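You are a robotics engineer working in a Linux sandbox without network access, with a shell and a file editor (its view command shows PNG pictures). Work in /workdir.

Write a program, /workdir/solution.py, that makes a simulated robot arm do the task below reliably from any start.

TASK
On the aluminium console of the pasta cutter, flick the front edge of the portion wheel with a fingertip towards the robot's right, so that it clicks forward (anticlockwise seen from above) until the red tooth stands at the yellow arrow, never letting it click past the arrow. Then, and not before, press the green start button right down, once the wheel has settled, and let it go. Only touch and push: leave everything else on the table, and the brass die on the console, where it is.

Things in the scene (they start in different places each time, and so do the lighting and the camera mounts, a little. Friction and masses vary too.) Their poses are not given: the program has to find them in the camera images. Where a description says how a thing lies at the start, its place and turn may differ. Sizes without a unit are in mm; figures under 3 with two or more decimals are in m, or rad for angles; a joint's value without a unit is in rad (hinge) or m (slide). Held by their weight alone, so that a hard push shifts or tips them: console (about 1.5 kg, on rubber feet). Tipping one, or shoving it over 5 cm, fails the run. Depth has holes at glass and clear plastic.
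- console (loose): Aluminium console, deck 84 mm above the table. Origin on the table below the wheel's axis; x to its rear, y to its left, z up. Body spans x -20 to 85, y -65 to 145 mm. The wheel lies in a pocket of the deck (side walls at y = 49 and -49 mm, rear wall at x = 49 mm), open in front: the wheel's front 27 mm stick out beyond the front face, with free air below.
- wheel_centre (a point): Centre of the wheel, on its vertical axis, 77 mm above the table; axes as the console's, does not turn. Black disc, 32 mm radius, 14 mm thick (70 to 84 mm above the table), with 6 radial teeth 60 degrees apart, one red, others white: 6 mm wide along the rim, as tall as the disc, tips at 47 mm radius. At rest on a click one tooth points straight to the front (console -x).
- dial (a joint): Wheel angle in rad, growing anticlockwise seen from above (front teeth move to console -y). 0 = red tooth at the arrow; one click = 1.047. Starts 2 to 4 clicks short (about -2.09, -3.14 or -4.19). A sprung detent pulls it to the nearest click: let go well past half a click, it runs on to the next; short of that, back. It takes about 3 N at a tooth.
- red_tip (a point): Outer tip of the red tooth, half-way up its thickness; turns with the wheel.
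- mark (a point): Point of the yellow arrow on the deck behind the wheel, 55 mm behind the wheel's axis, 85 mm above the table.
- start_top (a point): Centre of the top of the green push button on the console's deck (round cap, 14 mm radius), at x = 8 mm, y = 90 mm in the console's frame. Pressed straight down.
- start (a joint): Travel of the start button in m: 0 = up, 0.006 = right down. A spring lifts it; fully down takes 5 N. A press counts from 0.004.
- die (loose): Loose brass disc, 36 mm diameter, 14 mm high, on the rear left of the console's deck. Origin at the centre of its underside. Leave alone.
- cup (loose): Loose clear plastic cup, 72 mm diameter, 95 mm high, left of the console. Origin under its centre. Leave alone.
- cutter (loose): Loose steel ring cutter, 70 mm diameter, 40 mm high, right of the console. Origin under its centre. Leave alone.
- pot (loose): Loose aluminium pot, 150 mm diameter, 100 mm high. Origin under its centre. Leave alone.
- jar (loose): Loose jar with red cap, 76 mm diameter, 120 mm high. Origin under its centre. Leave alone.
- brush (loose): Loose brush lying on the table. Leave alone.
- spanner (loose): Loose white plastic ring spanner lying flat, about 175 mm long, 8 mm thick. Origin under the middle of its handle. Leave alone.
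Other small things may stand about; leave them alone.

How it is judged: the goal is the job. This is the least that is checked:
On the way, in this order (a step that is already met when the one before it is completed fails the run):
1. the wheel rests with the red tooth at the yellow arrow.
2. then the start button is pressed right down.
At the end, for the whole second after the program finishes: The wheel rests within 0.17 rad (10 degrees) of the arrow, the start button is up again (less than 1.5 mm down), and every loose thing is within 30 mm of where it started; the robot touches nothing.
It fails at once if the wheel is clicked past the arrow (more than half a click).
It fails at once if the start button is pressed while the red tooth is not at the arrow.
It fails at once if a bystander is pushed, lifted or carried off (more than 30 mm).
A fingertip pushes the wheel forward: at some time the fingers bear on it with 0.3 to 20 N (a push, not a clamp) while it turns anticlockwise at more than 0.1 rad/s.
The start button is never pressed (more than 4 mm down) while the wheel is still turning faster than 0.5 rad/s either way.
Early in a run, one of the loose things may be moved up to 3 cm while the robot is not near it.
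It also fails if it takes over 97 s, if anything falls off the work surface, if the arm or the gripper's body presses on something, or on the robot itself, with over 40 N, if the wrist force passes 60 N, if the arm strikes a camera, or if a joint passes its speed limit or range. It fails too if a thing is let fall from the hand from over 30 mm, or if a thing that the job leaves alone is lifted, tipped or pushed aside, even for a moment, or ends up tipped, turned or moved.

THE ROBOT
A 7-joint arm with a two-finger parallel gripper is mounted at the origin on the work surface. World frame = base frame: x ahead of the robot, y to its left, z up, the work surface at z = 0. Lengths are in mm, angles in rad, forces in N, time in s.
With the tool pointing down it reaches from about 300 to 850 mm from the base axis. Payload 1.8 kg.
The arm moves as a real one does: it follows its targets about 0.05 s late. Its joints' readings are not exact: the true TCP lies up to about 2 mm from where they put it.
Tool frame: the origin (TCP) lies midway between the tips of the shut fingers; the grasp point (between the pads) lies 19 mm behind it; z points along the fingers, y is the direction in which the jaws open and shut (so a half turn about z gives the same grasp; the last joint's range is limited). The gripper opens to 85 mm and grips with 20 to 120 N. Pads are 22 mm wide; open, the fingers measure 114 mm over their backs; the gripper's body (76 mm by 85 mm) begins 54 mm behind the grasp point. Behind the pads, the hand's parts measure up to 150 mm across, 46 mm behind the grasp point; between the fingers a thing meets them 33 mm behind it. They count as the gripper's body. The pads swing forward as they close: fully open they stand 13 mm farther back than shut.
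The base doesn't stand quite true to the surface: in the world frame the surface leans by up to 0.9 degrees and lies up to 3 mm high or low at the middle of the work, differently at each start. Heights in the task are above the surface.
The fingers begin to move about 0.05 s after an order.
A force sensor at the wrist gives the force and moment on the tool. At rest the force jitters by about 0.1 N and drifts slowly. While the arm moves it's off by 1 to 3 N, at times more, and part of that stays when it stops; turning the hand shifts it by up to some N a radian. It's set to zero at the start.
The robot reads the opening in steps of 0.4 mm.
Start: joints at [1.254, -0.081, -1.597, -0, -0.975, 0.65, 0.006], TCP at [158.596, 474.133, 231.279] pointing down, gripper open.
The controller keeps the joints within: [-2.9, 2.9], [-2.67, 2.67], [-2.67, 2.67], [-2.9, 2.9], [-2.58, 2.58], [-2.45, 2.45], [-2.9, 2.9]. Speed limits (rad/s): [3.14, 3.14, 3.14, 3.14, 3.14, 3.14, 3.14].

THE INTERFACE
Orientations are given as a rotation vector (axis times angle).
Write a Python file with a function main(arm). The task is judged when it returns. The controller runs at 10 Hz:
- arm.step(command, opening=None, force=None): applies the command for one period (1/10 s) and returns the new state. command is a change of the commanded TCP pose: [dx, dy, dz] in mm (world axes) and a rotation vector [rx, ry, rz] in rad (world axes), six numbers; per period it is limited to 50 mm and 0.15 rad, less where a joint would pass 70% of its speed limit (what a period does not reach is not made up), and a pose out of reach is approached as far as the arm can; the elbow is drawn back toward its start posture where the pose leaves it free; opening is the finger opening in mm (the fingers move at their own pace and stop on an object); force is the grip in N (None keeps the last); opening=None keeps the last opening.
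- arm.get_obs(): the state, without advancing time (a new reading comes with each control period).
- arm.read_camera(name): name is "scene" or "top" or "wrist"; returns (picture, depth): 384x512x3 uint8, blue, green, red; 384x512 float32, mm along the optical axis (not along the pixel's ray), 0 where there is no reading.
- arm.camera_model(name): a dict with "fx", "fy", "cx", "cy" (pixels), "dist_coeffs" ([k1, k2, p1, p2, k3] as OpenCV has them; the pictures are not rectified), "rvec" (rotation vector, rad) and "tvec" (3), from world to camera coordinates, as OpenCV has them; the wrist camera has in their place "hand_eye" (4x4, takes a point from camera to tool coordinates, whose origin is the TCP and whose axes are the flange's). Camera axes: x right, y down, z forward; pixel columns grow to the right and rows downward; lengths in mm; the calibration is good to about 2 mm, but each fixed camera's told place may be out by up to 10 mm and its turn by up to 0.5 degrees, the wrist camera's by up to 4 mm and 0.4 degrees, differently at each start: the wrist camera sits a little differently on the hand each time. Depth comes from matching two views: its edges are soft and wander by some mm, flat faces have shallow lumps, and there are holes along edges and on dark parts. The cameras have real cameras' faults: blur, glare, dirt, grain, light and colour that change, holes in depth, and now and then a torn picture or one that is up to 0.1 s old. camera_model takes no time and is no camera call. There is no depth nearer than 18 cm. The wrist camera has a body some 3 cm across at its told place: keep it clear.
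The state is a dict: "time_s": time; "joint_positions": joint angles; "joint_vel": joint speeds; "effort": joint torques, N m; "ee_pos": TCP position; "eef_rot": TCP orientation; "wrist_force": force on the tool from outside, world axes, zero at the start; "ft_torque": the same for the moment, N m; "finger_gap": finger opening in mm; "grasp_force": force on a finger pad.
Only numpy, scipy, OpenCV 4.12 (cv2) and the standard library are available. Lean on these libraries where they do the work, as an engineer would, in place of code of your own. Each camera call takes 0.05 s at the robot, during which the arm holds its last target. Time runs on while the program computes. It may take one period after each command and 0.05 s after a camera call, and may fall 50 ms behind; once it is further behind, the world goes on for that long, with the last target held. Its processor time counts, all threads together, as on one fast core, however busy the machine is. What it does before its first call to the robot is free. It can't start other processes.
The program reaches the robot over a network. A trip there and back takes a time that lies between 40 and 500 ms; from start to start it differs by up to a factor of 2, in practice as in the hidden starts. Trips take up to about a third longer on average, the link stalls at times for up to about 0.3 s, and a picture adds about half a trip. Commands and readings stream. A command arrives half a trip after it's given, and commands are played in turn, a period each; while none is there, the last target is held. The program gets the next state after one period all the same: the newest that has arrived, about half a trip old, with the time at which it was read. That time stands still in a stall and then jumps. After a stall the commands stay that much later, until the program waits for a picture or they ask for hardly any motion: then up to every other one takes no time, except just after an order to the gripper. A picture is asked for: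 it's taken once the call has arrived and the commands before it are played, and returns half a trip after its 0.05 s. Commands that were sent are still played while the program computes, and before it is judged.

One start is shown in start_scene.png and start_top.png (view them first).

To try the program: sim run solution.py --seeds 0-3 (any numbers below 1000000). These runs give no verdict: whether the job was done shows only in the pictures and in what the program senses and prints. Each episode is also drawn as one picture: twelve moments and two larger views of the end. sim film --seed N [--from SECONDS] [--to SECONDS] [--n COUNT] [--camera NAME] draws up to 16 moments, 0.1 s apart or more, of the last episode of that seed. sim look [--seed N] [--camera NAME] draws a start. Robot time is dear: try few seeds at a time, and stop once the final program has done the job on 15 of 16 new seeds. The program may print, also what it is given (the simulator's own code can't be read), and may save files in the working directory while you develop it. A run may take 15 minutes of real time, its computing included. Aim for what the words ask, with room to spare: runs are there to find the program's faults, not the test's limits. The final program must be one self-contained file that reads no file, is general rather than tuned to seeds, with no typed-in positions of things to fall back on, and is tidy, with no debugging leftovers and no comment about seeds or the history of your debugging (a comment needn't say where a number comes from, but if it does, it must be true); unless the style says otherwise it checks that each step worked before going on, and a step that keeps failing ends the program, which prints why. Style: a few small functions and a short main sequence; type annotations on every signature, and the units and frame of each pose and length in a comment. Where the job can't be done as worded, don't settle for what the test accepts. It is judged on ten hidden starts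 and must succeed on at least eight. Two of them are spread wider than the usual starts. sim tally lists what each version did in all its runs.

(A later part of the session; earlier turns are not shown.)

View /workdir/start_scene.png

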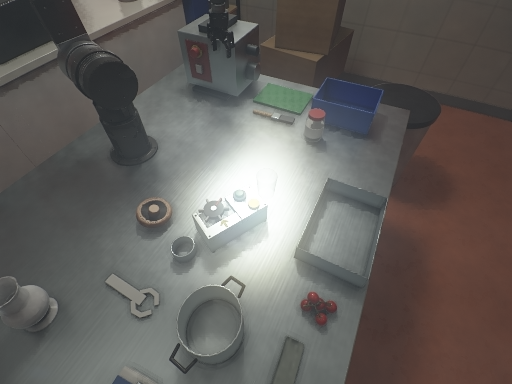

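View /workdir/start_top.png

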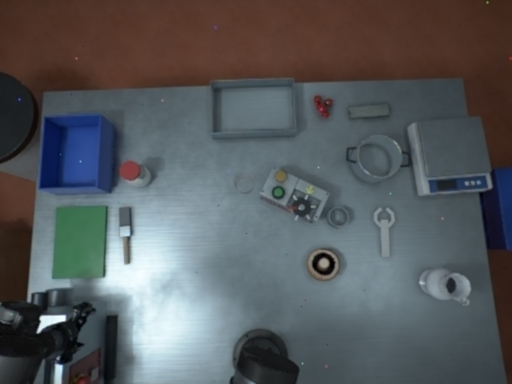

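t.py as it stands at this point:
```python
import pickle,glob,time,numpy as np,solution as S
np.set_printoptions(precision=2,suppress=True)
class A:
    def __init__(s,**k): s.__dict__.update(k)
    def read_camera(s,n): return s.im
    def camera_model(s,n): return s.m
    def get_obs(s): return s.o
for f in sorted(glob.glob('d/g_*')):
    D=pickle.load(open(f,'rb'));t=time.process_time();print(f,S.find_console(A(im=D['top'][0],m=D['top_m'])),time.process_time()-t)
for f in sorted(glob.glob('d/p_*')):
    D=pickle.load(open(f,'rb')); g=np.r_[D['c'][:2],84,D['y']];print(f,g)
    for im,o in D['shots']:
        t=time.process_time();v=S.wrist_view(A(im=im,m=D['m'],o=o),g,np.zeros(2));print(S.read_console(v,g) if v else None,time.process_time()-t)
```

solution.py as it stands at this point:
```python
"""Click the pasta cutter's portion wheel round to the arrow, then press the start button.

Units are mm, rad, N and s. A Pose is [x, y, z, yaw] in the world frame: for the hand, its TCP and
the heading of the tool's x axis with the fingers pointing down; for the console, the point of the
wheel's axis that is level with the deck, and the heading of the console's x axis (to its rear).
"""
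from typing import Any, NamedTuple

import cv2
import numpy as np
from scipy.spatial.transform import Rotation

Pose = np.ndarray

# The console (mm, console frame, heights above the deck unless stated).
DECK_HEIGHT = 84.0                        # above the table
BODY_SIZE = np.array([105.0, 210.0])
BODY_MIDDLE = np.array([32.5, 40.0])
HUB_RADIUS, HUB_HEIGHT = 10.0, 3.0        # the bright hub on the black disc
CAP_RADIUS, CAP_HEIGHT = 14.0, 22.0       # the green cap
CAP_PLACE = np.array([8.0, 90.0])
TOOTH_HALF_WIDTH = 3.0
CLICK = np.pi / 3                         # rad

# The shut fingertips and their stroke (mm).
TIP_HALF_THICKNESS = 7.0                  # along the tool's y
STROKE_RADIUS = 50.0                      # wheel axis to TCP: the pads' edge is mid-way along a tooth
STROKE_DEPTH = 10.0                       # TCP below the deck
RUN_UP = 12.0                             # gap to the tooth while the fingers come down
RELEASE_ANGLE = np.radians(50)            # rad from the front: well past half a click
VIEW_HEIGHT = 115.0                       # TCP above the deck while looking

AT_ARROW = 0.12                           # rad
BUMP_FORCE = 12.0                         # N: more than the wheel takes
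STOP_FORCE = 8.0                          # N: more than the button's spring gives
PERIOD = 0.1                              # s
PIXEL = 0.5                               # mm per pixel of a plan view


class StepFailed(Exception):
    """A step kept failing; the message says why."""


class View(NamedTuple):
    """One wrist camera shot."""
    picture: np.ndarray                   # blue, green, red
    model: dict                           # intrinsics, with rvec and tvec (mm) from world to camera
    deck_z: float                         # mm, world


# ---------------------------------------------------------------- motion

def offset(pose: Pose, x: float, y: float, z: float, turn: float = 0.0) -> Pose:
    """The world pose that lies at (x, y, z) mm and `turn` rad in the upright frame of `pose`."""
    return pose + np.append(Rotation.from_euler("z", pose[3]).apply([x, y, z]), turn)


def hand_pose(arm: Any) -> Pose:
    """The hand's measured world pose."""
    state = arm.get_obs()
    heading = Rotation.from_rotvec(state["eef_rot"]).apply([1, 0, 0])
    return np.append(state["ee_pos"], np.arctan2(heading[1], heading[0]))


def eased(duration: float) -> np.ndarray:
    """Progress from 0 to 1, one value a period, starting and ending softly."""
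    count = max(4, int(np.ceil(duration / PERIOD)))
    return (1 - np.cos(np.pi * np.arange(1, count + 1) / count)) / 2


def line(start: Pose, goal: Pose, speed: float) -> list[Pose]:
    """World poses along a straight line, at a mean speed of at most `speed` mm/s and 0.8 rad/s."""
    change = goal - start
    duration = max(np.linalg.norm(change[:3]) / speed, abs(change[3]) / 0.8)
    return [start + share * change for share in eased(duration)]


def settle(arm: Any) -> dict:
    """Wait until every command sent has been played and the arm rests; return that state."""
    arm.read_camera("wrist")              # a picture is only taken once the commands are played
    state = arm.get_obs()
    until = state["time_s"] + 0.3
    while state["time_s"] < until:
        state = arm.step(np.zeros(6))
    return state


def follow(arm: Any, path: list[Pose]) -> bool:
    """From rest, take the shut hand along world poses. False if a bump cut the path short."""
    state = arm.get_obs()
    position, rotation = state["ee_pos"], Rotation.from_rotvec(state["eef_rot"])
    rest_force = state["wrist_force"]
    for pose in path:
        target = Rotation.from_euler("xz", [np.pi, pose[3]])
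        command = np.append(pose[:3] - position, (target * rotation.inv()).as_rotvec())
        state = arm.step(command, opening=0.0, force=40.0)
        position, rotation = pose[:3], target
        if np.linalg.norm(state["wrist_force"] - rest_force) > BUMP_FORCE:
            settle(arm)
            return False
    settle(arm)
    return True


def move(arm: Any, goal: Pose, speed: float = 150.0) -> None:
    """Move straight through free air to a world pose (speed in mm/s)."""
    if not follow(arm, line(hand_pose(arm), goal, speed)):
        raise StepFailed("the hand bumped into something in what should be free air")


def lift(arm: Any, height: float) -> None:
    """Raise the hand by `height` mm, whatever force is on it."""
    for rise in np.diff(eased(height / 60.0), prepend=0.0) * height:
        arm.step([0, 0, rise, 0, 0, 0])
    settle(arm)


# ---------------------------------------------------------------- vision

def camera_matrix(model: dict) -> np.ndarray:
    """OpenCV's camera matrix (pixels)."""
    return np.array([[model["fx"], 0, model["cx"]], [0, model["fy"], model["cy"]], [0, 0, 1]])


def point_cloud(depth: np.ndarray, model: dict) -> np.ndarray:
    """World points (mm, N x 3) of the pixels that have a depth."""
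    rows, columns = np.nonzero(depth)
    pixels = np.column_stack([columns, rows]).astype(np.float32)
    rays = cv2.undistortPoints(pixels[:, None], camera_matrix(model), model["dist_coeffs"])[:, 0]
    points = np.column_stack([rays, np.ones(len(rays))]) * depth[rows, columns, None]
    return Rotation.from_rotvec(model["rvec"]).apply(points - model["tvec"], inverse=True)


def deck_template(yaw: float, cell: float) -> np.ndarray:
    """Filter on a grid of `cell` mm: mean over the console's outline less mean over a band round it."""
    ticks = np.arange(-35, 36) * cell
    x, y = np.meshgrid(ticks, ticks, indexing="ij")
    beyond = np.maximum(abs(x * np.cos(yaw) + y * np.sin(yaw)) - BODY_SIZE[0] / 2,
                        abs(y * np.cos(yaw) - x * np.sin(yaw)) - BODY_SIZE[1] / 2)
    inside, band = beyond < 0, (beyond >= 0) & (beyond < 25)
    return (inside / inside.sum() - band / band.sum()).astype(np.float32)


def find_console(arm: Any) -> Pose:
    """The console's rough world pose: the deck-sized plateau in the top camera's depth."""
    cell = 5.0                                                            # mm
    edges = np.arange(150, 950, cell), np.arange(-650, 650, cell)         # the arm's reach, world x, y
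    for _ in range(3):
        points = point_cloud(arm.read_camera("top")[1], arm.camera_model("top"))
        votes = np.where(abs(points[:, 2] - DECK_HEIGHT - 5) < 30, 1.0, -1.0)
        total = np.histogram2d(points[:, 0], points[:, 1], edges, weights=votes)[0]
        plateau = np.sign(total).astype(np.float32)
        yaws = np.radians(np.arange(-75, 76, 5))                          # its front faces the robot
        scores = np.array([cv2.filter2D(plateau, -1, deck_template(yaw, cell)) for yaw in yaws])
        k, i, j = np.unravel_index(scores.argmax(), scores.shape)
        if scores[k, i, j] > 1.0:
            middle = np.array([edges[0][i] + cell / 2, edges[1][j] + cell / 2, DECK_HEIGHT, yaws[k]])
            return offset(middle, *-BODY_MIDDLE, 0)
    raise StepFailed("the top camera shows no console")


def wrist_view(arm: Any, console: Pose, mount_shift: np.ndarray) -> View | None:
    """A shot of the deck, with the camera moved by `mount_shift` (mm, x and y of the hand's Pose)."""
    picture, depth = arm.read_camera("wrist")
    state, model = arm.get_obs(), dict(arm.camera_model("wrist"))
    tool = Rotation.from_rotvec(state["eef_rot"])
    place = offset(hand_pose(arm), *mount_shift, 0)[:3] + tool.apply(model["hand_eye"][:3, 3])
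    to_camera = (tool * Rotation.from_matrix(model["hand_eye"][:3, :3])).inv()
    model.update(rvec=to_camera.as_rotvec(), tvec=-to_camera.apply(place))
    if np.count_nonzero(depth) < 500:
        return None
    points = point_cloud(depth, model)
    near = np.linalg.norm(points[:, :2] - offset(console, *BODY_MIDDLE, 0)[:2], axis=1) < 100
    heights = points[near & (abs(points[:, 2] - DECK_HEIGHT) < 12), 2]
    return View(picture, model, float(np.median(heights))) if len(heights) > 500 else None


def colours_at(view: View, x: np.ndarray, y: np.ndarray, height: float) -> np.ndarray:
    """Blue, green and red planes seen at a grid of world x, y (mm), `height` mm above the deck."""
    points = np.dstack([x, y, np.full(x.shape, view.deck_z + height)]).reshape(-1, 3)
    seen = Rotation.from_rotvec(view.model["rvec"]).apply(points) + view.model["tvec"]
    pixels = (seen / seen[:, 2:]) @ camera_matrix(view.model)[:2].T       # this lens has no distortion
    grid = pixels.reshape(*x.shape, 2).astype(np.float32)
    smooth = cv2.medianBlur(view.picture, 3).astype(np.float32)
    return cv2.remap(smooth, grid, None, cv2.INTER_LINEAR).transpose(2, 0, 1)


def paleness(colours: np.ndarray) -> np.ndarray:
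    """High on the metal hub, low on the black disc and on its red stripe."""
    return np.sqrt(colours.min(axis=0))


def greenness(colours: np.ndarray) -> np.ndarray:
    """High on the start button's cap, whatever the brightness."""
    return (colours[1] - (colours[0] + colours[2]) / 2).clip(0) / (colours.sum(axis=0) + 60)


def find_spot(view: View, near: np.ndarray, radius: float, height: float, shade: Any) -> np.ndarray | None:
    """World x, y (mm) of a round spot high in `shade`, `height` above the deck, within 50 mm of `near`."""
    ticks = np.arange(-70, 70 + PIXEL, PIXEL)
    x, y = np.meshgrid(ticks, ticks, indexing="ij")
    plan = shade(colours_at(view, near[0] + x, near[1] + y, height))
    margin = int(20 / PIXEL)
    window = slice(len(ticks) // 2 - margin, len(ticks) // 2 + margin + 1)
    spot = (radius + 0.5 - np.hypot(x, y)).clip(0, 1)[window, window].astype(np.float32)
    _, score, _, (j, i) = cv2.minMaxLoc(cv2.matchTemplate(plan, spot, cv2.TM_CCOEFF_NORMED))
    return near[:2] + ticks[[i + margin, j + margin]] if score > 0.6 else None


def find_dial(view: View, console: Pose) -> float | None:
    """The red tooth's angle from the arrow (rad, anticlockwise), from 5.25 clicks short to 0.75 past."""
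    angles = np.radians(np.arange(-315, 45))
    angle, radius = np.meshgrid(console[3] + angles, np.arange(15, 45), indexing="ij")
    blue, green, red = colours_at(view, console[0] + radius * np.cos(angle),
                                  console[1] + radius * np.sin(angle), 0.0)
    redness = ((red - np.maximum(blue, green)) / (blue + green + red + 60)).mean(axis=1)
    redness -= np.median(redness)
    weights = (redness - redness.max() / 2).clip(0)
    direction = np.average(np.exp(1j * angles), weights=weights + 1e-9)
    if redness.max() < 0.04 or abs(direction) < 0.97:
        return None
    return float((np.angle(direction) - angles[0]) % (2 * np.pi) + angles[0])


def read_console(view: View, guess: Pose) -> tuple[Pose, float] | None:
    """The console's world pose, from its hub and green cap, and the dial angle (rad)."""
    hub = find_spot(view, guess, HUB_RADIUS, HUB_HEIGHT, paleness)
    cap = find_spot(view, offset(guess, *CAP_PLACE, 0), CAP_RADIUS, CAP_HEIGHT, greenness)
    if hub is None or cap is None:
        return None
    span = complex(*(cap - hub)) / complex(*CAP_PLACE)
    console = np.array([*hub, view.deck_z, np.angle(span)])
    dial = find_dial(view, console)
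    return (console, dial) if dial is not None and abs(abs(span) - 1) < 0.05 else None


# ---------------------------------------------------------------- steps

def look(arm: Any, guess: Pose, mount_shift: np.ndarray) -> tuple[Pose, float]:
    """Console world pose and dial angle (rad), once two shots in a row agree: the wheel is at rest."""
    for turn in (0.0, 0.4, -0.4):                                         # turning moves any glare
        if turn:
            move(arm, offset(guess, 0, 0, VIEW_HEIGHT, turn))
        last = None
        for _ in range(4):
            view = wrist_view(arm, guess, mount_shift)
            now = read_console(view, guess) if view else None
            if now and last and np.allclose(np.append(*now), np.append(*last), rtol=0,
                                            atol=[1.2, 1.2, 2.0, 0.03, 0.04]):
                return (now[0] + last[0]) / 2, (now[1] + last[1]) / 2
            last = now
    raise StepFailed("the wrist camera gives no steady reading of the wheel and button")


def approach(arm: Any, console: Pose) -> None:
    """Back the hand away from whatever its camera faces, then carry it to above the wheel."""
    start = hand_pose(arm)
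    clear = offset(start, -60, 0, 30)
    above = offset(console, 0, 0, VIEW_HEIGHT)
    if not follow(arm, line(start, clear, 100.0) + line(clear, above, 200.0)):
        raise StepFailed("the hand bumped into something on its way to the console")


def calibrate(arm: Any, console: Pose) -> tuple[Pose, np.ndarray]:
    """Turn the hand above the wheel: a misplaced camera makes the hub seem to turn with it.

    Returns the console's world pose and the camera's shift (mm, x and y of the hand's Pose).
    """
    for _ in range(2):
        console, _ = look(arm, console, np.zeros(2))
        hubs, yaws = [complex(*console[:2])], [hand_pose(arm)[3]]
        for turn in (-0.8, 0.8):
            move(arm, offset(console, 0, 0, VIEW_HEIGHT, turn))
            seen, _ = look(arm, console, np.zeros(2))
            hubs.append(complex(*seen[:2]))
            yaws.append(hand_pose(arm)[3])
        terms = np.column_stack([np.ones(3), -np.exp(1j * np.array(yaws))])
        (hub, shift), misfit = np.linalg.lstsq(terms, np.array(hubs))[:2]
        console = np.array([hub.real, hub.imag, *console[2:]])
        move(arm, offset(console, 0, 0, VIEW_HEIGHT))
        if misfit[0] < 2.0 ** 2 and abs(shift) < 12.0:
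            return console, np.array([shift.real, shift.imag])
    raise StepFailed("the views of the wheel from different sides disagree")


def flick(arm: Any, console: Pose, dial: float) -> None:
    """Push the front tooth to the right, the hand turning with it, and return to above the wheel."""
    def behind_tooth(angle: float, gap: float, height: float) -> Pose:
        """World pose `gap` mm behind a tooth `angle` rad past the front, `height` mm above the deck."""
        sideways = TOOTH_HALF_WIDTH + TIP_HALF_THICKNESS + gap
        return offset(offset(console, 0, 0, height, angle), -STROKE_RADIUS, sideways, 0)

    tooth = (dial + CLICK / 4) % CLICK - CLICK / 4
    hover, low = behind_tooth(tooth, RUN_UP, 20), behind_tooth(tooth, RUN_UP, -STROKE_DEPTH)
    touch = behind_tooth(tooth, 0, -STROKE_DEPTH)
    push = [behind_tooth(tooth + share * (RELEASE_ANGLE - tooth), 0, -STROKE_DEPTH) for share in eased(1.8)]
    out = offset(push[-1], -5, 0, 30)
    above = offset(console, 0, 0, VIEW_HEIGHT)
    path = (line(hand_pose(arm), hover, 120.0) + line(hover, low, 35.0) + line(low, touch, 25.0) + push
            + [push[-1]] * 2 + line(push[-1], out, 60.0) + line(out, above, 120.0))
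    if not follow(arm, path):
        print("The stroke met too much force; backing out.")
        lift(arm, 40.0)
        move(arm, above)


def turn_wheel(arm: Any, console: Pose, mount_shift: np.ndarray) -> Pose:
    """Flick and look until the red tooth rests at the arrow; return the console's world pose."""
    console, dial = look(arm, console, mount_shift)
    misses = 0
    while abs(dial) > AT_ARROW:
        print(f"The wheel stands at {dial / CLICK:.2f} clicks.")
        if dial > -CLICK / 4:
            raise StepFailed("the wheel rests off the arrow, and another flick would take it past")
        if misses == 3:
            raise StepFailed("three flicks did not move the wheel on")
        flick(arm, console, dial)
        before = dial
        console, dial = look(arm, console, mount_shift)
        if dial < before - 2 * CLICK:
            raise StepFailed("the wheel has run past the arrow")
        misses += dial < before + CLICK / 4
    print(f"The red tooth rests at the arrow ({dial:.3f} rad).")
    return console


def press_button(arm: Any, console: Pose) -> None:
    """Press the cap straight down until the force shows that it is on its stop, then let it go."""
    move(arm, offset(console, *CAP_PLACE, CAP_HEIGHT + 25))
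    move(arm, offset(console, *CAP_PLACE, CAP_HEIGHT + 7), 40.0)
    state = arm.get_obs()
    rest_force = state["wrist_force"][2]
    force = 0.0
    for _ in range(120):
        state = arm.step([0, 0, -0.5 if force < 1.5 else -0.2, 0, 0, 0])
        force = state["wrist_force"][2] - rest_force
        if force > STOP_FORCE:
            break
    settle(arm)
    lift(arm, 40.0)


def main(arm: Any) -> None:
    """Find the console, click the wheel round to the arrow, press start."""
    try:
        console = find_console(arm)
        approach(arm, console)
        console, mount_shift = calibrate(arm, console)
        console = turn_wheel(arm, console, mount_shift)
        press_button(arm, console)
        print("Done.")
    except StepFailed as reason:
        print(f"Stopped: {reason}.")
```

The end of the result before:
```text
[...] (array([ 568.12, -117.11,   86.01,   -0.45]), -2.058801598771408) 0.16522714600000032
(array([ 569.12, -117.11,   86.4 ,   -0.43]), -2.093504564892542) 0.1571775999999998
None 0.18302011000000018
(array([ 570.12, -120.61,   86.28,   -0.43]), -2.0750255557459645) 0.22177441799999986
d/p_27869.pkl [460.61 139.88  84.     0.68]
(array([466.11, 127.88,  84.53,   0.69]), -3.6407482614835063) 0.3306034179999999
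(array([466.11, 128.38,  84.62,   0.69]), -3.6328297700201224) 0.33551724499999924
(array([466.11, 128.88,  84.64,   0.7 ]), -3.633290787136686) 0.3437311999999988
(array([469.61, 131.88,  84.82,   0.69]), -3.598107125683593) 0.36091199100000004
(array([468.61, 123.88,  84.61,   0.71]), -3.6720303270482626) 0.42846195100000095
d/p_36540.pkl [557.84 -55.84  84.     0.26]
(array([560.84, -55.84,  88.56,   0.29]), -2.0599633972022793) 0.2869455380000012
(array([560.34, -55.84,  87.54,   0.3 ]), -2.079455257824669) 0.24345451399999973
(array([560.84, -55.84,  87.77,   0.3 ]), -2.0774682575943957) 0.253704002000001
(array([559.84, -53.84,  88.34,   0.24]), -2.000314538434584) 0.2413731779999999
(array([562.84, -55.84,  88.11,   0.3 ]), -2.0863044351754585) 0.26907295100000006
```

```bash
cd /workdir; python3 - <<'E'
s=open('solution.py').read()
s=s.replace('''def point_cloud(depth: np.ndarray, model: dict) -> np.ndarray:
    """World points (mm, N x 3) of the pixels that have a depth."""
    rows, columns = np.nonzero(depth)
''','''def point_cloud(depth: np.ndarray, model: dict, stride: int) -> np.ndarray:
    """World points (mm, N x 3) of the pixels that have a depth, in every `stride`-th row and column."""
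    rows, columns = stride * np.array(np.nonzero(depth[::stride, ::stride]))
''')
s=s.replace('arm.camera_model("top"))\n','arm.camera_model("top"), 1)\n')
s=s.replace('point_cloud(depth, model)','point_cloud(depth, model, 4)').replace("np.count_nonzero(depth) < 500","np.count_nonzero(depth) < 5000").replace("len(heights) > 500","len(heights) > 100")
s=s.replace('''(0.0, 0.4, -0.4):       ''','''(0.0, 0.4, -0.8):       ''').replace("move(arm, offset(guess, 0, 0, VIEW_HEIGHT, turn))","move(arm, offset(hand_pose(arm), 0, 0, 0, turn))")
s=s.replace('''    points = np.dstack([x, y, np.full(x.shape, view.deck_z + height)]).reshape(-1, 3)
    seen = Rotation.from_rotvec(view.model["rvec"]).apply(points) + view.model["tvec"]
    pixels = (seen / seen[:, 2:]) @ camera_matrix(view.model)[:2].T       # this lens has no distortion
    grid = pixels.reshape(*x.shape, 2).astype(np.float32)
''','''    axes = Rotation.from_rotvec(view.model["rvec"]).as_matrix()
    origin = axes[:, 2] * (view.deck_z + height) + view.model["tvec"]
    homography = camera_matrix(view.model) @ np.column_stack([axes[:, :2], origin])   # no lens distortion
    grid = cv2.perspectiveTransform(np.dstack([x, y]).astype(np.float32), homography)
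''')
s=s.replace('''    try:
        console = find''','''    cv2.setNumThreads(1)
    try:
        console = find''')
open('solution.py','w').write(s)
E
python3 t.py | tail -12; cat solution.py wrap.txt > dev.py; sim run dev.py --seeds 0
```

```text
d/p_27869.pkl [460.61 139.88  84.     0.68]
(array([466.11, 127.88,  84.5 ,   0.69]), -3.640456387340575) 0.032120584000000285
(array([466.11, 128.38,  84.63,   0.69]), -3.633044233485049) 0.0300528550000001
(array([466.11, 128.88,  84.67,   0.7 ]), -3.633562203455221) 0.028144353000000066
(array([469.61, 131.88,  84.74,   0.69]), -3.598197869922598) 0.03072064399999963
(array([468.61, 123.88,  84.61,   0.71]), -3.6719554503162053) 0.03378989499999996
d/p_36540.pkl [557.84 -55.84  84.     0.26]
(array([560.84, -55.84,  88.54,   0.29]), -2.0600379213131457) 0.034586834999999816
(array([560.34, -55.84,  87.52,   0.3 ]), -2.079583938458031) 0.030452593999999777
(array([560.84, -55.84,  87.75,   0.3 ]), -2.0774741388438724) 0.03083190300000016
(array([559.84, -53.84,  88.33,   0.24]), -2.0003978336694064) 0.034249374999999915
(array([562.84, -55.84,  88.11,   0.3 ]), -2.0862721693912962) 0.03567126600000048
seed 0: ran (41.09 s, 0.09 s of it while the program computed)
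  peaks (forces smoothed over 0.04 s; joint_speed as a share of its limit): {'wrist_N': 10.74, 'joint_speed': 0.41}
  printed:
    find_console 0.3 [ 571.14  -115.017   84.      -0.436]
    calibrate 13.8 (array([ 571.875, -117.27 ,   86.586,   -0.449]), array([3.232, 1.186]))
    The wheel stands at -1.96 clicks.
    The wheel stands at -0.96 clicks.
    The red tooth rests at the arrow (0.029 rad).
    Done.
    log 19042
seed 0 drawn, picture: /workdir/pics/film_12_0.png
1 run
```

```bash
cd /workdir; cat > an.py <<'E'
import pickle,sys,numpy as np
from scipy.spatial.transform import Rotation as R
np.set_printoptions(precision=2,suppress=True,linewidth=150)
D=pickle.load(open('d/r_%s.pkl'%sys.argv[1],'rb'));L=D['L'];nf=0
for n,i,j,a,r in D['E']:
    if n=='look': print('look',r)
    if n=='flick':
        nf+=1
        if nf>int(sys.argv[2]): continue
        c=a[0];f0=L[i][1]['wrist_force']
        for cmd,o in L[i:j]:
            h=R.from_rotvec(o['eef_rot']).apply([1,0,0]);y=np.arctan2(h[1],h[0]);Z=R.from_euler('z',-y);p=Z.apply(o['ee_pos']-c[:3])
            if p[2]<15: print('%.2f %5.1f'%(o['time_s'],np.degrees(y-c[3])),p,Z.apply(o['wrist_force']-f0))
    if n=='press_button':
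        c=a[0]
        for cmd,o in L[i:j]:
            p=R.from_euler('z',-c[3]).apply(o['ee_pos']-c[:3])
            if p[2]<32: print('%.2f'%o['time_s'],cmd[2].round(2),p,o['wrist_force'])
E
python3 an.py 19042 1; sim film --seed 0 --from 16.5 --to 20.5 --n 16 --camera wrist
```

View /workdir/pics/film_12_0.png

```text
look (array([ 568.64, -117.02,   86.59,   -0.45]), -2.0578118521926916)
look (array([ 569.64, -114.52,   86.5 ,   -0.44]), -2.0230081791067818)
look (array([ 569.14, -119.52,   86.16,   -0.43]), -2.0804278430511998)
look (array([ 571.87, -117.27,   86.46,   -0.45]), -2.054159247683478)
16.08   2.3 [-48.1   22.23  13.84] [ 1.24 -0.06  0.08]
16.18   2.3 [-49.36  21.81   7.04] [ 0.22 -0.61  0.18]
16.30   2.3 [-50.02  21.93  -0.12] [ 0.62 -0.6  -0.51]
16.39   2.3 [-50.07  21.86  -4.52] [-0.12 -1.13 -0.09]
16.49   2.3 [-50.51  21.74  -7.73] [ 0.05 -0.11 -0.44]
16.60   2.3 [-49.58  22.05  -9.28] [ 0.55 -0.22 -0.14]
16.68   2.3 [-50.1   21.85 -10.09] [-0.03  0.05 -0.13]
16.77   2.3 [-50.09  21.93 -10.19] [ 0.08 -0.21 -0.12]
16.87   2.5 [-50.49  20.32 -11.2 ] [ 0.58  0.22 -0.07]
16.99   2.4 [-50.72  15.64 -12.36] [-0.23  2.16  0.22]
17.07   2.4 [-50.63  12.96 -11.84] [-0.31  2.26 -0.92]
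17.19   2.4 [-49.97  11.08 -10.98] [-0.7   1.93 -0.98]
17.30   3.0 [-49.58  11.08 -10.38] [-1.14  2.1  -1.2 ]
17.39   4.2 [-49.51  10.89 -10.16] [-0.13  2.1  -1.3 ]
17.49   6.1 [-49.47  10.77 -10.03] [-0.12  2.34 -1.86]
17.60   8.8 [-49.46  10.66 -10.  ] [-0.41  2.41 -2.26]
17.70  11.9 [-49.44  10.53  -9.97] [-1.23  1.47 -0.91]
17.77  14.4 [-49.45  10.38  -9.96] [-0.48  1.83 -1.27]
17.90  19.2 [-49.43  10.2   -9.92] [ 0.17  2.16 -1.1 ]
18.00  23.2 [-49.37   9.99  -9.82] [-0.84  1.58 -0.86]
18.07  26.0 [-49.33   9.85  -9.78] [-0.17  1.57 -0.15]
18.20  31.4 [-49.5    9.62  -9.72] [-0.55 -1.2  -1.17]
18.27  34.4 [-49.89   9.69  -9.71] [ 0.1  -0.23 -0.07]
18.38  38.1 [-50.55   9.9   -9.7 ] [0.81 0.39 1.06]
18.48  41.8 [-51.35  10.31  -9.74] [-0.14 -0.47 -0.77]
18.57  44.0 [-52.23  10.57 -10.42] [-0.43  0.39  0.12]
18.68  45.9 [-51.43  11.2  -10.42] [ 0.52  0.84 -0.41]
18.80  48.1 [-51.59  10.92 -10.42] [ 0.57  0.81 -0.04]
18.88  49.2 [-51.95  11.23 -10.45] [ 0.46  0.33 -0.07]
18.97  49.7 [-51.62  10.99 -10.31] [ 0.04  0.27 -0.49]
19.10  50.0 [-50.6   10.45 -10.11] [ 0.34 -0.16 -0.13]
19.20  50.0 [-50.71  10.57  -9.62] [-0.17  0.14  0.01]
19.29  50.0 [-50.8   10.37  -7.92] [-0.16  0.07 -1.29]
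19.38  50.0 [-50.84   9.74  -3.18] [ 0.27 -0.49 -1.23]
19.44  50.0 [-52.36  10.34   1.77] [-0.28  1.06 -1.15]
look (array([ 571.87, -117.27,   86.47,   -0.45]), -1.0029822979476775)
look (array([ 571.87, -117.27,   86.49,   -0.45]), 0.029406612550841427)
32.17 0.0 [ 7.94 90.32 29.64] [ 0.3  -0.62  0.07]
32.28 0.0 [ 7.76 90.26 29.48] [ 0.49 -0.55 -0.33]
32.37 0.0 [ 7.89 90.32 29.6 ] [ 0.1  -0.48  0.04]
32.49 0.0 [ 7.78 90.24 29.48] [ 0.34 -0.3  -0.24]
32.58 -0.5 [ 7.95 90.12 29.58] [ 0.32 -0.52  0.01]
32.66 -0.5 [ 8.   89.73 29.49] [ 0.45 -0.81 -0.37]
32.78 -0.5 [ 8.39 89.75 29.51] [ 0.34 -0.79  0.47]
32.88 -0.5 [ 7.96 89.51 28.53] [ 0.38 -1.06 -0.25]
32.98 -0.5 [ 7.6  89.37 27.64] [-0.03 -0.58 -0.06]
33.08 -0.5 [ 7.69 89.4  27.36] [ 0.19 -0.59  0.08]
33.17 -0.5 [ 7.68 89.41 27.04] [ 0.51 -0.53  0.1 ]
33.27 -0.5 [ 7.56 89.35 26.5 ] [ 0.63 -0.64  0.08]
33.38 -0.5 [ 7.69 89.42 25.93] [ 0.17 -0.51 -0.15]
33.49 -0.5 [ 7.85 89.47 25.49] [ 0.26 -0.22  0.07]
33.58 -0.5 [ 7.79 89.45 25.11] [ 0.45 -0.36 -0.14]
33.67 -0.5 [ 7.87 89.46 24.7 ] [ 0.44 -0.73  0.19]
33.78 -0.5 [ 7.85 89.49 24.09] [ 0.37 -0.71 -0.25]
33.88 -0.5 [ 7.86 89.47 23.61] [ 0.39 -0.79 -0.07]
33.98 -0.5 [ 7.87 89.5  23.14] [ 0.16 -0.87 -0.1 ]
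34.08 -0.5 [ 7.87 89.48 22.6 ] [ 0.45 -0.69  0.19]
34.17 -0.5 [ 7.89 89.48 22.19] [ 0.02 -0.82 -0.29]
34.29 -0.5 [ 7.89 89.5  21.56] [ 0.19 -0.64 -0.18]
34.34 -0.5 [ 7.85 89.51 21.33] [ 0.42 -0.48  1.07]
34.39 -0.5 [ 7.88 89.5  21.3 ] [-0.15 -0.58  1.34]
34.57 -0.2 [ 7.87 89.53 20.43] [-0.54 -0.57  1.97]
34.68 -0.2 [ 7.87 89.5  19.89] [-0.1  -0.66  2.21]
34.75 -0.2 [ 7.87 89.48 19.77] [-0.25 -0.32  2.5 ]
34.89 -0.2 [ 7.88 89.52 19.18] [-0.37 -0.16  2.54]
34.99 -0.2 [ 7.87 89.51 19.06] [-0.3  -0.41  2.42]
35.08 -0.2 [ 7.85 89.49 18.83] [-0.27 -0.66  2.75]
35.16 -0.2 [ 7.86 89.51 18.67] [-0.15 -0.66  2.75]
35.29 -0.2 [ 7.87 89.52 18.41] [-0.74 -0.35  3.06]
35.39 -0.2 [ 7.85 89.51 18.17] [-0.53 -0.4   2.95]
35.48 -0.2 [ 7.88 89.53 18.01] [-0.63 -0.42  3.13]
35.57 -0.2 [ 7.89 89.53 17.84] [-0.54 -0.54  3.29]
35.69 -0.2 [ 7.86 89.52 17.57] [-0.45 -0.46  3.4 ]
35.77 -0.2 [ 7.88 89.53 17.41] [-0.47 -0.26  3.33]
35.89 -0.2 [ 7.87 89.51 17.19] [-0.69 -0.38  3.73]
35.98 -0.2 [ 7.86 89.52 16.98] [-0.7  -0.38  3.91]
36.05 -0.2 [ 7.85 89.51 16.84] [-0.69 -0.5   3.95]
36.17 -0.2 [ 7.87 89.52 16.63] [-0.71 -0.41  4.15]
36.29 -0.2 [ 7.87 89.53 16.38] [-0.75 -0.37  4.07]
36.39 -0.2 [ 7.86 89.54 16.18] [-0.75 -0.36  4.25]
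36.46 -0.2 [ 7.85 89.51 16.03] [-0.81 -0.49  4.46]
36.58 -0.2 [ 7.86 89.52 15.8 ] [-0.9  -0.17  4.36]
36.69 -0.2 [ 7.84 89.52 15.55] [-0.76  0.08  4.4 ]
36.77 -0.2 [ 7.85 89.52 15.39] [-1.02 -0.03  4.76]
36.88 -0.2 [ 7.88 89.55 15.32] [-1.13 -0.03  5.32]
36.99 -0.2 [ 7.85 89.54 15.27] [-1.26 -0.05  6.37]
37.03 -0.2 [ 7.89 89.53 15.29] [-1.32 -0.21  6.46]
37.17 -0.2 [ 7.86 89.56 15.25] [-1.67 -0.17  7.64]
37.27 -0.2 [ 7.88 89.53 15.23] [-1.78 -0.12  8.38]
37.80 0.0 [ 7.89 89.57 15.21] [-2.46  0.05 10.45]
37.87 0.0 [ 7.89 89.55 15.19] [-2.6  -0.02 10.49]
37.96 0.0 [ 7.88 89.55 15.18] [-2.31 -0.16 10.62]
38.08 0.0 [ 7.89 89.57 15.18] [-2.52  0.1  10.66]
38.19 1.98 [ 7.91 89.57 15.2 ] [-2.35 -0.17 10.54]
38.29 5.55 [ 7.87 89.55 15.18] [-2.33  0.19 10.62]
38.39 8.02 [ 7.89 89.57 15.2 ] [-2.36 -0.04 10.48]
38.44 8.9 [ 7.91 89.55 15.2 ] [-2.35  0.02 10.63]
38.58 8.02 [ 7.76 89.52 15.52] [ 0.77 -0.48  3.67]
38.70 5.55 [ 6.1  88.77 24.8 ] [ 0.67 -0.74 -1.  ]
picture: /workdir/pics/part_0_0.png
```

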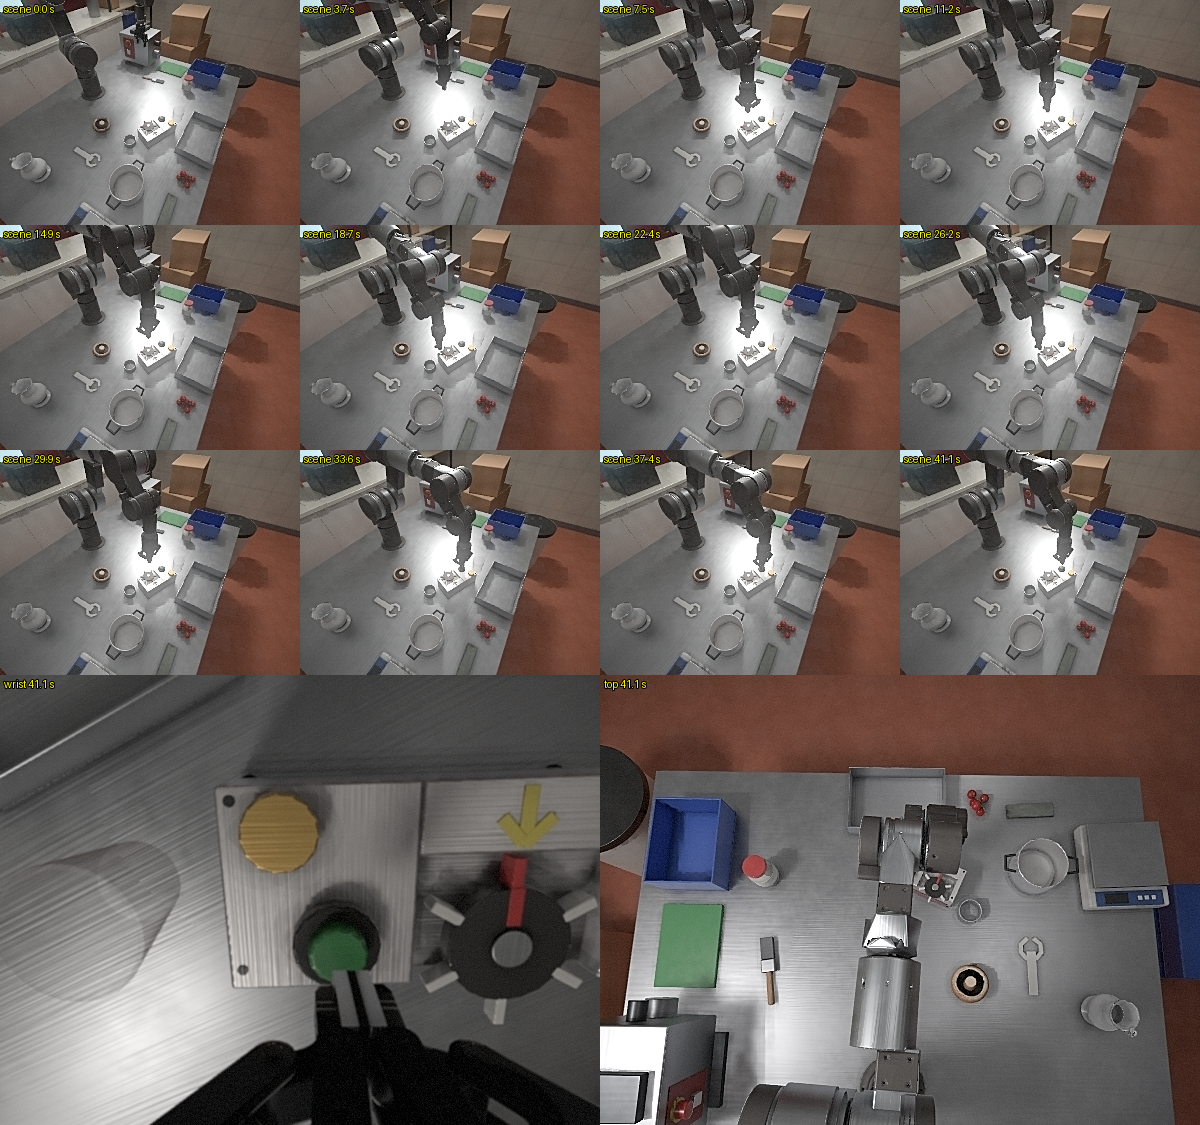

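View /workdir/pics/part_0_0.png

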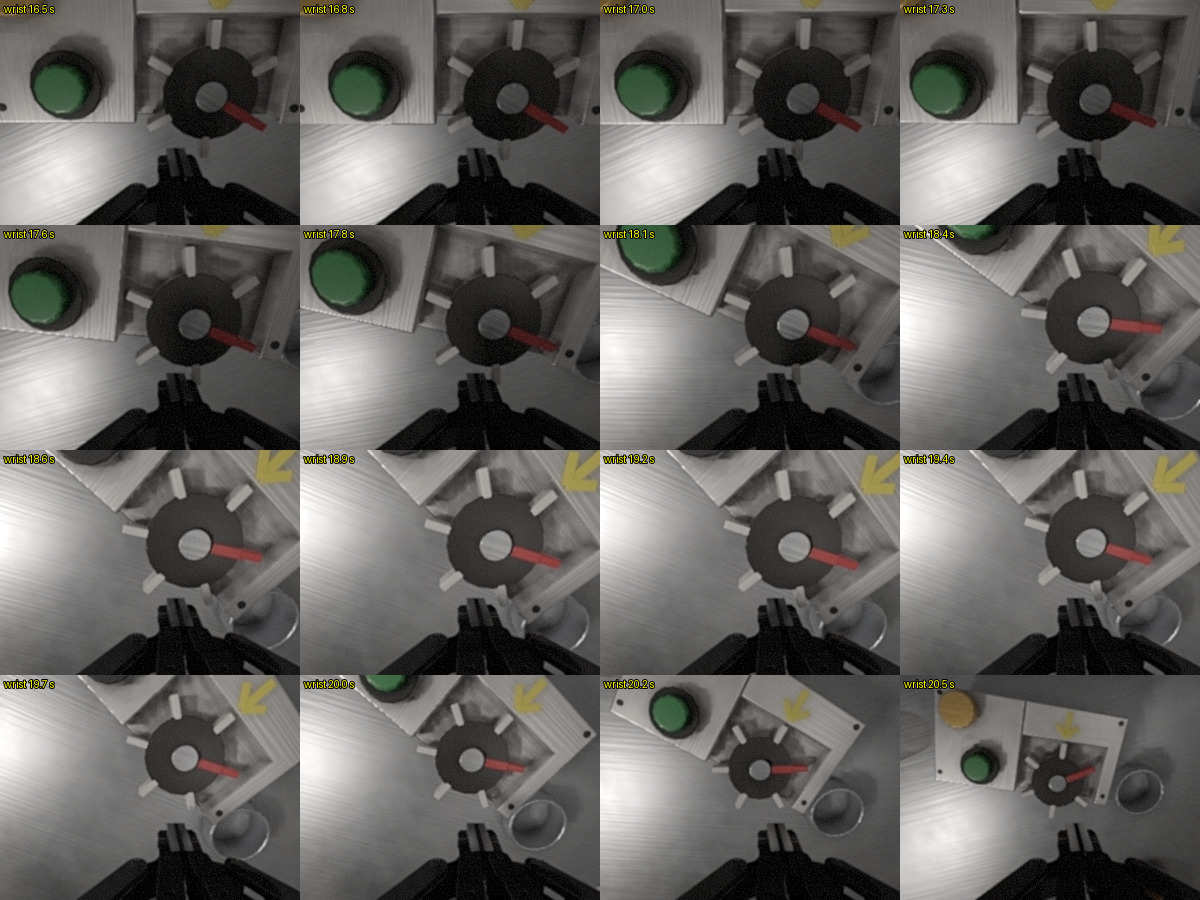

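```bash
cd /workdir; cat > pr.txt <<'E'

def main(arm):
    cv2.setNumThreads(1); np.set_printoptions(precision=1,suppress=True)
    c=find_console(arm); approach(arm,c); c,sh=calibrate(arm,c); c,dial=look(arm,c,sh); print(c,sh,dial)
    def touch(base,start,d,n,name):
        p=offset(base,*start); move(arm,offset(base,start[0],start[1],20),80); move(arm,p,35)
        Z=Rotation.from_euler('z',base[3]); f0=arm.get_obs()['wrist_force']; out=[]
        for i in range(n):
            o=arm.step(np.r_[Z.apply(d),0,0,0]); f=Z.inv().apply(o['wrist_force']-f0); out.append((Z.inv().apply(o['ee_pos']-base[:3]),f))
            if np.linalg.norm(f[:2])>1.4: break
        print(name,out[-3:])
        settle(arm); move(arm,p,30); move(arm,offset(base,start[0],start[1],20),60)
    touch(c,(-63,0,-10),(.35,0,0),45,'tooth tip')
    for r,z in((48,-10),(52,-10),(55,-10),(49,-5)): touch(c,(-r,20,z),(0,-.4,0),35,'side %d %d'%(r,z))
    touch(offset(c,0,0,0,-.15),(-49,20,-10),(.35,0,0),40,'disc')
E
cat solution.py pr.txt > dev2.py; sim run dev2.py --seeds 2
```

```text
seed 2: ran (62.3 s, 0.05 s of it while the program computed)
  peaks (forces smoothed over 0.04 s; joint_speed as a share of its limit): {'wrist_N': 6.37, 'joint_speed': 0.39}
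  printed:
    [556.2 -50.7  83.3   0. ] [3.6 1.2] -3.124582854772269
    tooth tip [(array([-57.9,  -0.4, -10.1]), array([-0.7,  0.2,  0.3])), (array([-57.9,  -0.3, -10.1]), array([-1.1, -0.2,  0.6])), (array([-57.9,  -0.2, -10.1]), array([-1.8, -0.4,  1.1]))]
    side 48 -10 [(array([-48.5,  15.5, -10.3]), array([ 0.2,  0.5, -0.1])), (array([-48.6,  15.3, -10.4]), array([0.2, 1.2, 0.2])), (array([-48.6,  15. , -10.4]), array([0.3, 1.9, 0.2]))]
    side 52 -10 [(array([-52.4,  15.3, -10.6]), array([0.1, 0.6, 0.6])), (array([-52.5,  15. , -10.7]), array([-0.2,  1.1,  0.2])), (array([-52.5,  14.8, -10.7]), array([0.1, 1.6, 0.3]))]
    side 55 -10 [(array([-55. ,   9.3, -10.1]), array([ 0. ,  0.8, -0.1])), (array([-55. ,   9.1, -10.1]), array([ 0.2,  1.3, -0.2])), (array([-55.1,   8.8, -10.1]), array([ 0.3,  1.9, -0.3]))]
    side 49 -5 [(array([-48.9,   9.5,  -4.9]), array([ 0.1,  0.4, -0.1])), (array([-48.8,   9.4,  -4.9]), array([ 0.2,  1.2, -0.1])), (array([-48.8,   9.1,  -4.9]), array([ 0.1,  1.9, -0.2]))]
    disc [(array([-40.1,  19.8, -10.3]), array([-0.6,  0.3,  0.7])), (array([-40. ,  19.8, -10.3]), array([-1.3,  0.4,  0.8])), (array([-39.9,  19.8, -10.4]), array([-2. ,  0.5,  1.3]))]
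seed 2 drawn, picture: /workdir/pics/film_13_2.png
1 run
```

```bash
cd /workdir; python3 - <<'E'
s=open('solution.py').read()
def R(a,b):
    global s
    assert a in s,a
    s=s.replace(a,b)
R("from typing import Any, NamedTuple","from typing import Any, Callable, NamedTuple")
R("TIP_HALF_THICKNESS = 7.0                  # along the tool's y","TIP_HALF_THICKNESS = 12.5                 # along the tool's y, over the fingers' backs")
R("STROKE_RADIUS = 50.0                      # wheel axis to TCP: the pads' edge is mid-way along a tooth","STROKE_RADIUS = 48.5                      # wheel axis to TCP: the pads clear the disc and overlap a tooth")
R("RUN_UP = 12.0 ","RUN_UP = 9.0  ")
R("np.radians(50)","np.radians(54)")
R("CAP_PLACE = np","CAP_TRAVEL = 6.0\nCAP_PLACE = np")
R("    deck_z: float ","    points: np.ndarray                    # mm, world\n    deck_z: float ")
R("View(picture, model, float","View(picture, model, points, float")
R("def find_spot(view: View, near: np.ndarray, radius: float, height: float, shade: Any) -> np.ndarray | None:","def find_spot(view: View, near: Pose, radius: float, height: float,\n              shade: Callable[[np.ndarray], np.ndarray]) -> np.ndarray | None:")
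R("    for _ in range(2):\n        console, _","    for _ in range(3):\n        console, _")
a=s.index("def press_button"); b=s.index("def main")
s=s[:a]+'''def push_cap(arm: Any) -> bool:
    """Feel straight down and come up again. True if a spring gave way and then a hard stop was met."""
    state = arm.get_obs()
    rest_force = state["wrist_force"][2]
    force, lowered, sprung = 0.0, 0.0, []
    while force < STOP_FORCE and lowered < CAP_GAP + CAP_TRAVEL + 9:
        drop = 0.5 if force < 1.5 else 0.2                                # mm a period
        state = arm.step([0, 0, -drop, 0, 0, 0])
        lowered += drop
        force = state["wrist_force"][2] - rest_force
        if force > 1.0:
            sprung.append(state["ee_pos"][2])
    settle(arm)
    lift(arm, 40.0)
    print(f"Pressed with {force:.1f} N after {np.ptp(sprung or [0]):.1f} mm of sprung travel.")
    return force >= STOP_FORCE and np.ptp(sprung) > CAP_TRAVEL / 2


def press_button(arm: Any, console: Pose, mount_shift: np.ndarray) -> None:
    """Press the start button right down, let it go and see that the wheel is still at the arrow."""
    for _ in range(2):
        move(arm, offset(console, *CAP_PLACE, CAP_HEIGHT + 25))
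        move(arm, offset(console, *CAP_PLACE, CAP_HEIGHT + CAP_GAP), 40.0)
        pressed = push_cap(arm)
        move(arm, offset(console, 0, 0, VIEW_HEIGHT))
        console, dial = look(arm, console, mount_shift)
        if abs(dial) > AT_ARROW:
            raise StepFailed("the wheel has left the arrow")
        if pressed:
            return
    raise StepFailed("the start button could not be felt to go right down")


def check_button_up(arm: Any, console: Pose, mount_shift: np.ndarray) -> None:
    """See in the wrist camera's depth that the cap has sprung back."""
    cap = offset(console, *CAP_PLACE, 0)[:2]
    for _ in range(4):
        if view := wrist_view(arm, console, mount_shift):
            on_cap = np.linalg.norm(view.points[:, :2] - cap, axis=1) < CAP_RADIUS - 4
            if on_cap.any() and np.median(view.points[on_cap, 2]) > view.deck_z + CAP_HEIGHT - 1.5:
                return
    raise StepFailed("the start button is not seen to be up again")


'''+s[b:]
R("        press_button(arm, console)\n","        press_button(arm, console, mount_shift)\n        check_button_up(arm, console, mount_shift)\n")
R('print("Done.")','print("Done: the wheel is at the arrow and start has been pressed and let go.")')
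R("VIEW_HEIGHT = 115.0 ","CAP_GAP = 7.0                             # TCP above the cap before feeling for it\nVIEW_HEIGHT = 115.0 ")
R("# The shut fingertips and their stroke (mm).","# The shut fingertips and where they go (mm).")
open('solution.py','w').write(s)
E
cat solution.py wrap.txt > dev.py; sim run dev.py --seeds 1-4
```

```text
seed 1: ran (52.88 s, 0.07 s of it while the program computed)
  peaks (forces smoothed over 0.04 s; joint_speed as a share of its limit): {'wrist_N': 10.59, 'joint_speed': 0.43}
  printed:
    find_console 0.2 [468.315 140.968  84.      0.698]
    calibrate 11.1 (array([469.517, 128.014,  84.416,   0.699]), array([ 2.884, -2.481]))
    The wheel stands at -3.46 clicks.
    The wheel stands at -2.98 clicks.
    The wheel stands at -1.97 clicks.
    The wheel stands at -0.97 clicks.
    The red tooth rests at the arrow (-0.000 rad).
    Pressed with 8.3 N after 6.1 mm of sprung travel.
    Done: the wheel is at the arrow and start has been pressed and let go.
    log 27869
seed 2: ran (47.32 s, 0.07 s of it while the program computed)
  peaks (forces smoothed over 0.04 s; joint_speed as a share of its limit): {'wrist_N': 10.89, 'joint_speed': 0.42}
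  printed:
    find_console 0.3 [565.  -47.5  84.    0. ]
    calibrate 12.5 (array([556.043, -50.691,  83.358,   0.027]), array([3.52 , 1.168]))
    The wheel stands at -2.98 clicks.
    The wheel stands at -1.98 clicks.
    The wheel stands at -0.97 clicks.
    The red tooth rests at the arrow (0.006 rad).
    Pressed with 9.0 N after 6.1 mm of sprung travel.
    Done: the wheel is at the arrow and start has been pressed and let go.
    log 13597
seed 3: ran (61.7 s, 0.06 s of it while the program computed)
  peaks (forces smoothed over 0.04 s; joint_speed as a share of its limit): {'wrist_N': 10.28, 'joint_speed': 0.42}
  printed:
    find_console 0.2 [451.637 -49.515  84.     -0.087]
    no reading 6.8
    no reading 7.3
    no reading 11.8
    no reading 12.0
    no reading 12.2
    no reading 14.0
    calibrate 16.7 (array([450.3  , -48.875,  82.852,  -0.066]), array([ 0.5  , -0.223]))
    The wheel stands at -4.00 clicks.
    no reading 24.1
    no reading 24.3
    The wheel stands at -2.98 clicks.
    no reading 31.7
    no reading 32.0
    The wheel stands at -1.98 clicks.
    The wheel stands at -0.97 clicks.
    no reading 47.0
    no reading 47.2
    The red tooth rests at the arrow (0.003 rad).
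    Pressed with 8.4 N after 6.0 mm of sprung travel.
    Done: the wheel is at the arrow and start has been pressed and let go.
    log 30531
seed 4: ran (47.13 s, 0.06 s of it while the program computed)
  peaks (forces smoothed over 0.04 s; joint_speed as a share of its limit): {'wrist_N': 9.97, 'joint_speed': 0.41}
  printed:
    find_console 0.2 [585.755 -77.725  84.     -0.262]
    calibrate 12.5 (array([589.937, -82.725,  82.177,  -0.265]), array([0.725, 0.195]))
    The wheel stands at -2.99 clicks.
    The wheel stands at -1.96 clicks.
    The wheel stands at -0.95 clicks.
    The red tooth rests at the arrow (0.033 rad).
    Pressed with 8.4 N after 6.1 mm of sprung travel.
    Done: the wheel is at the arrow and start has been pressed and let go.
    log 6597
seed 1 drawn, picture: /workdir/pics/film_17_1.png
seed 2 drawn, picture: /workdir/pics/film_17_2.png
seed 3 drawn, picture: /workdir/pics/film_17_3.png
seed 4 drawn, picture: /workdir/pics/film_17_4.png
4 run
```

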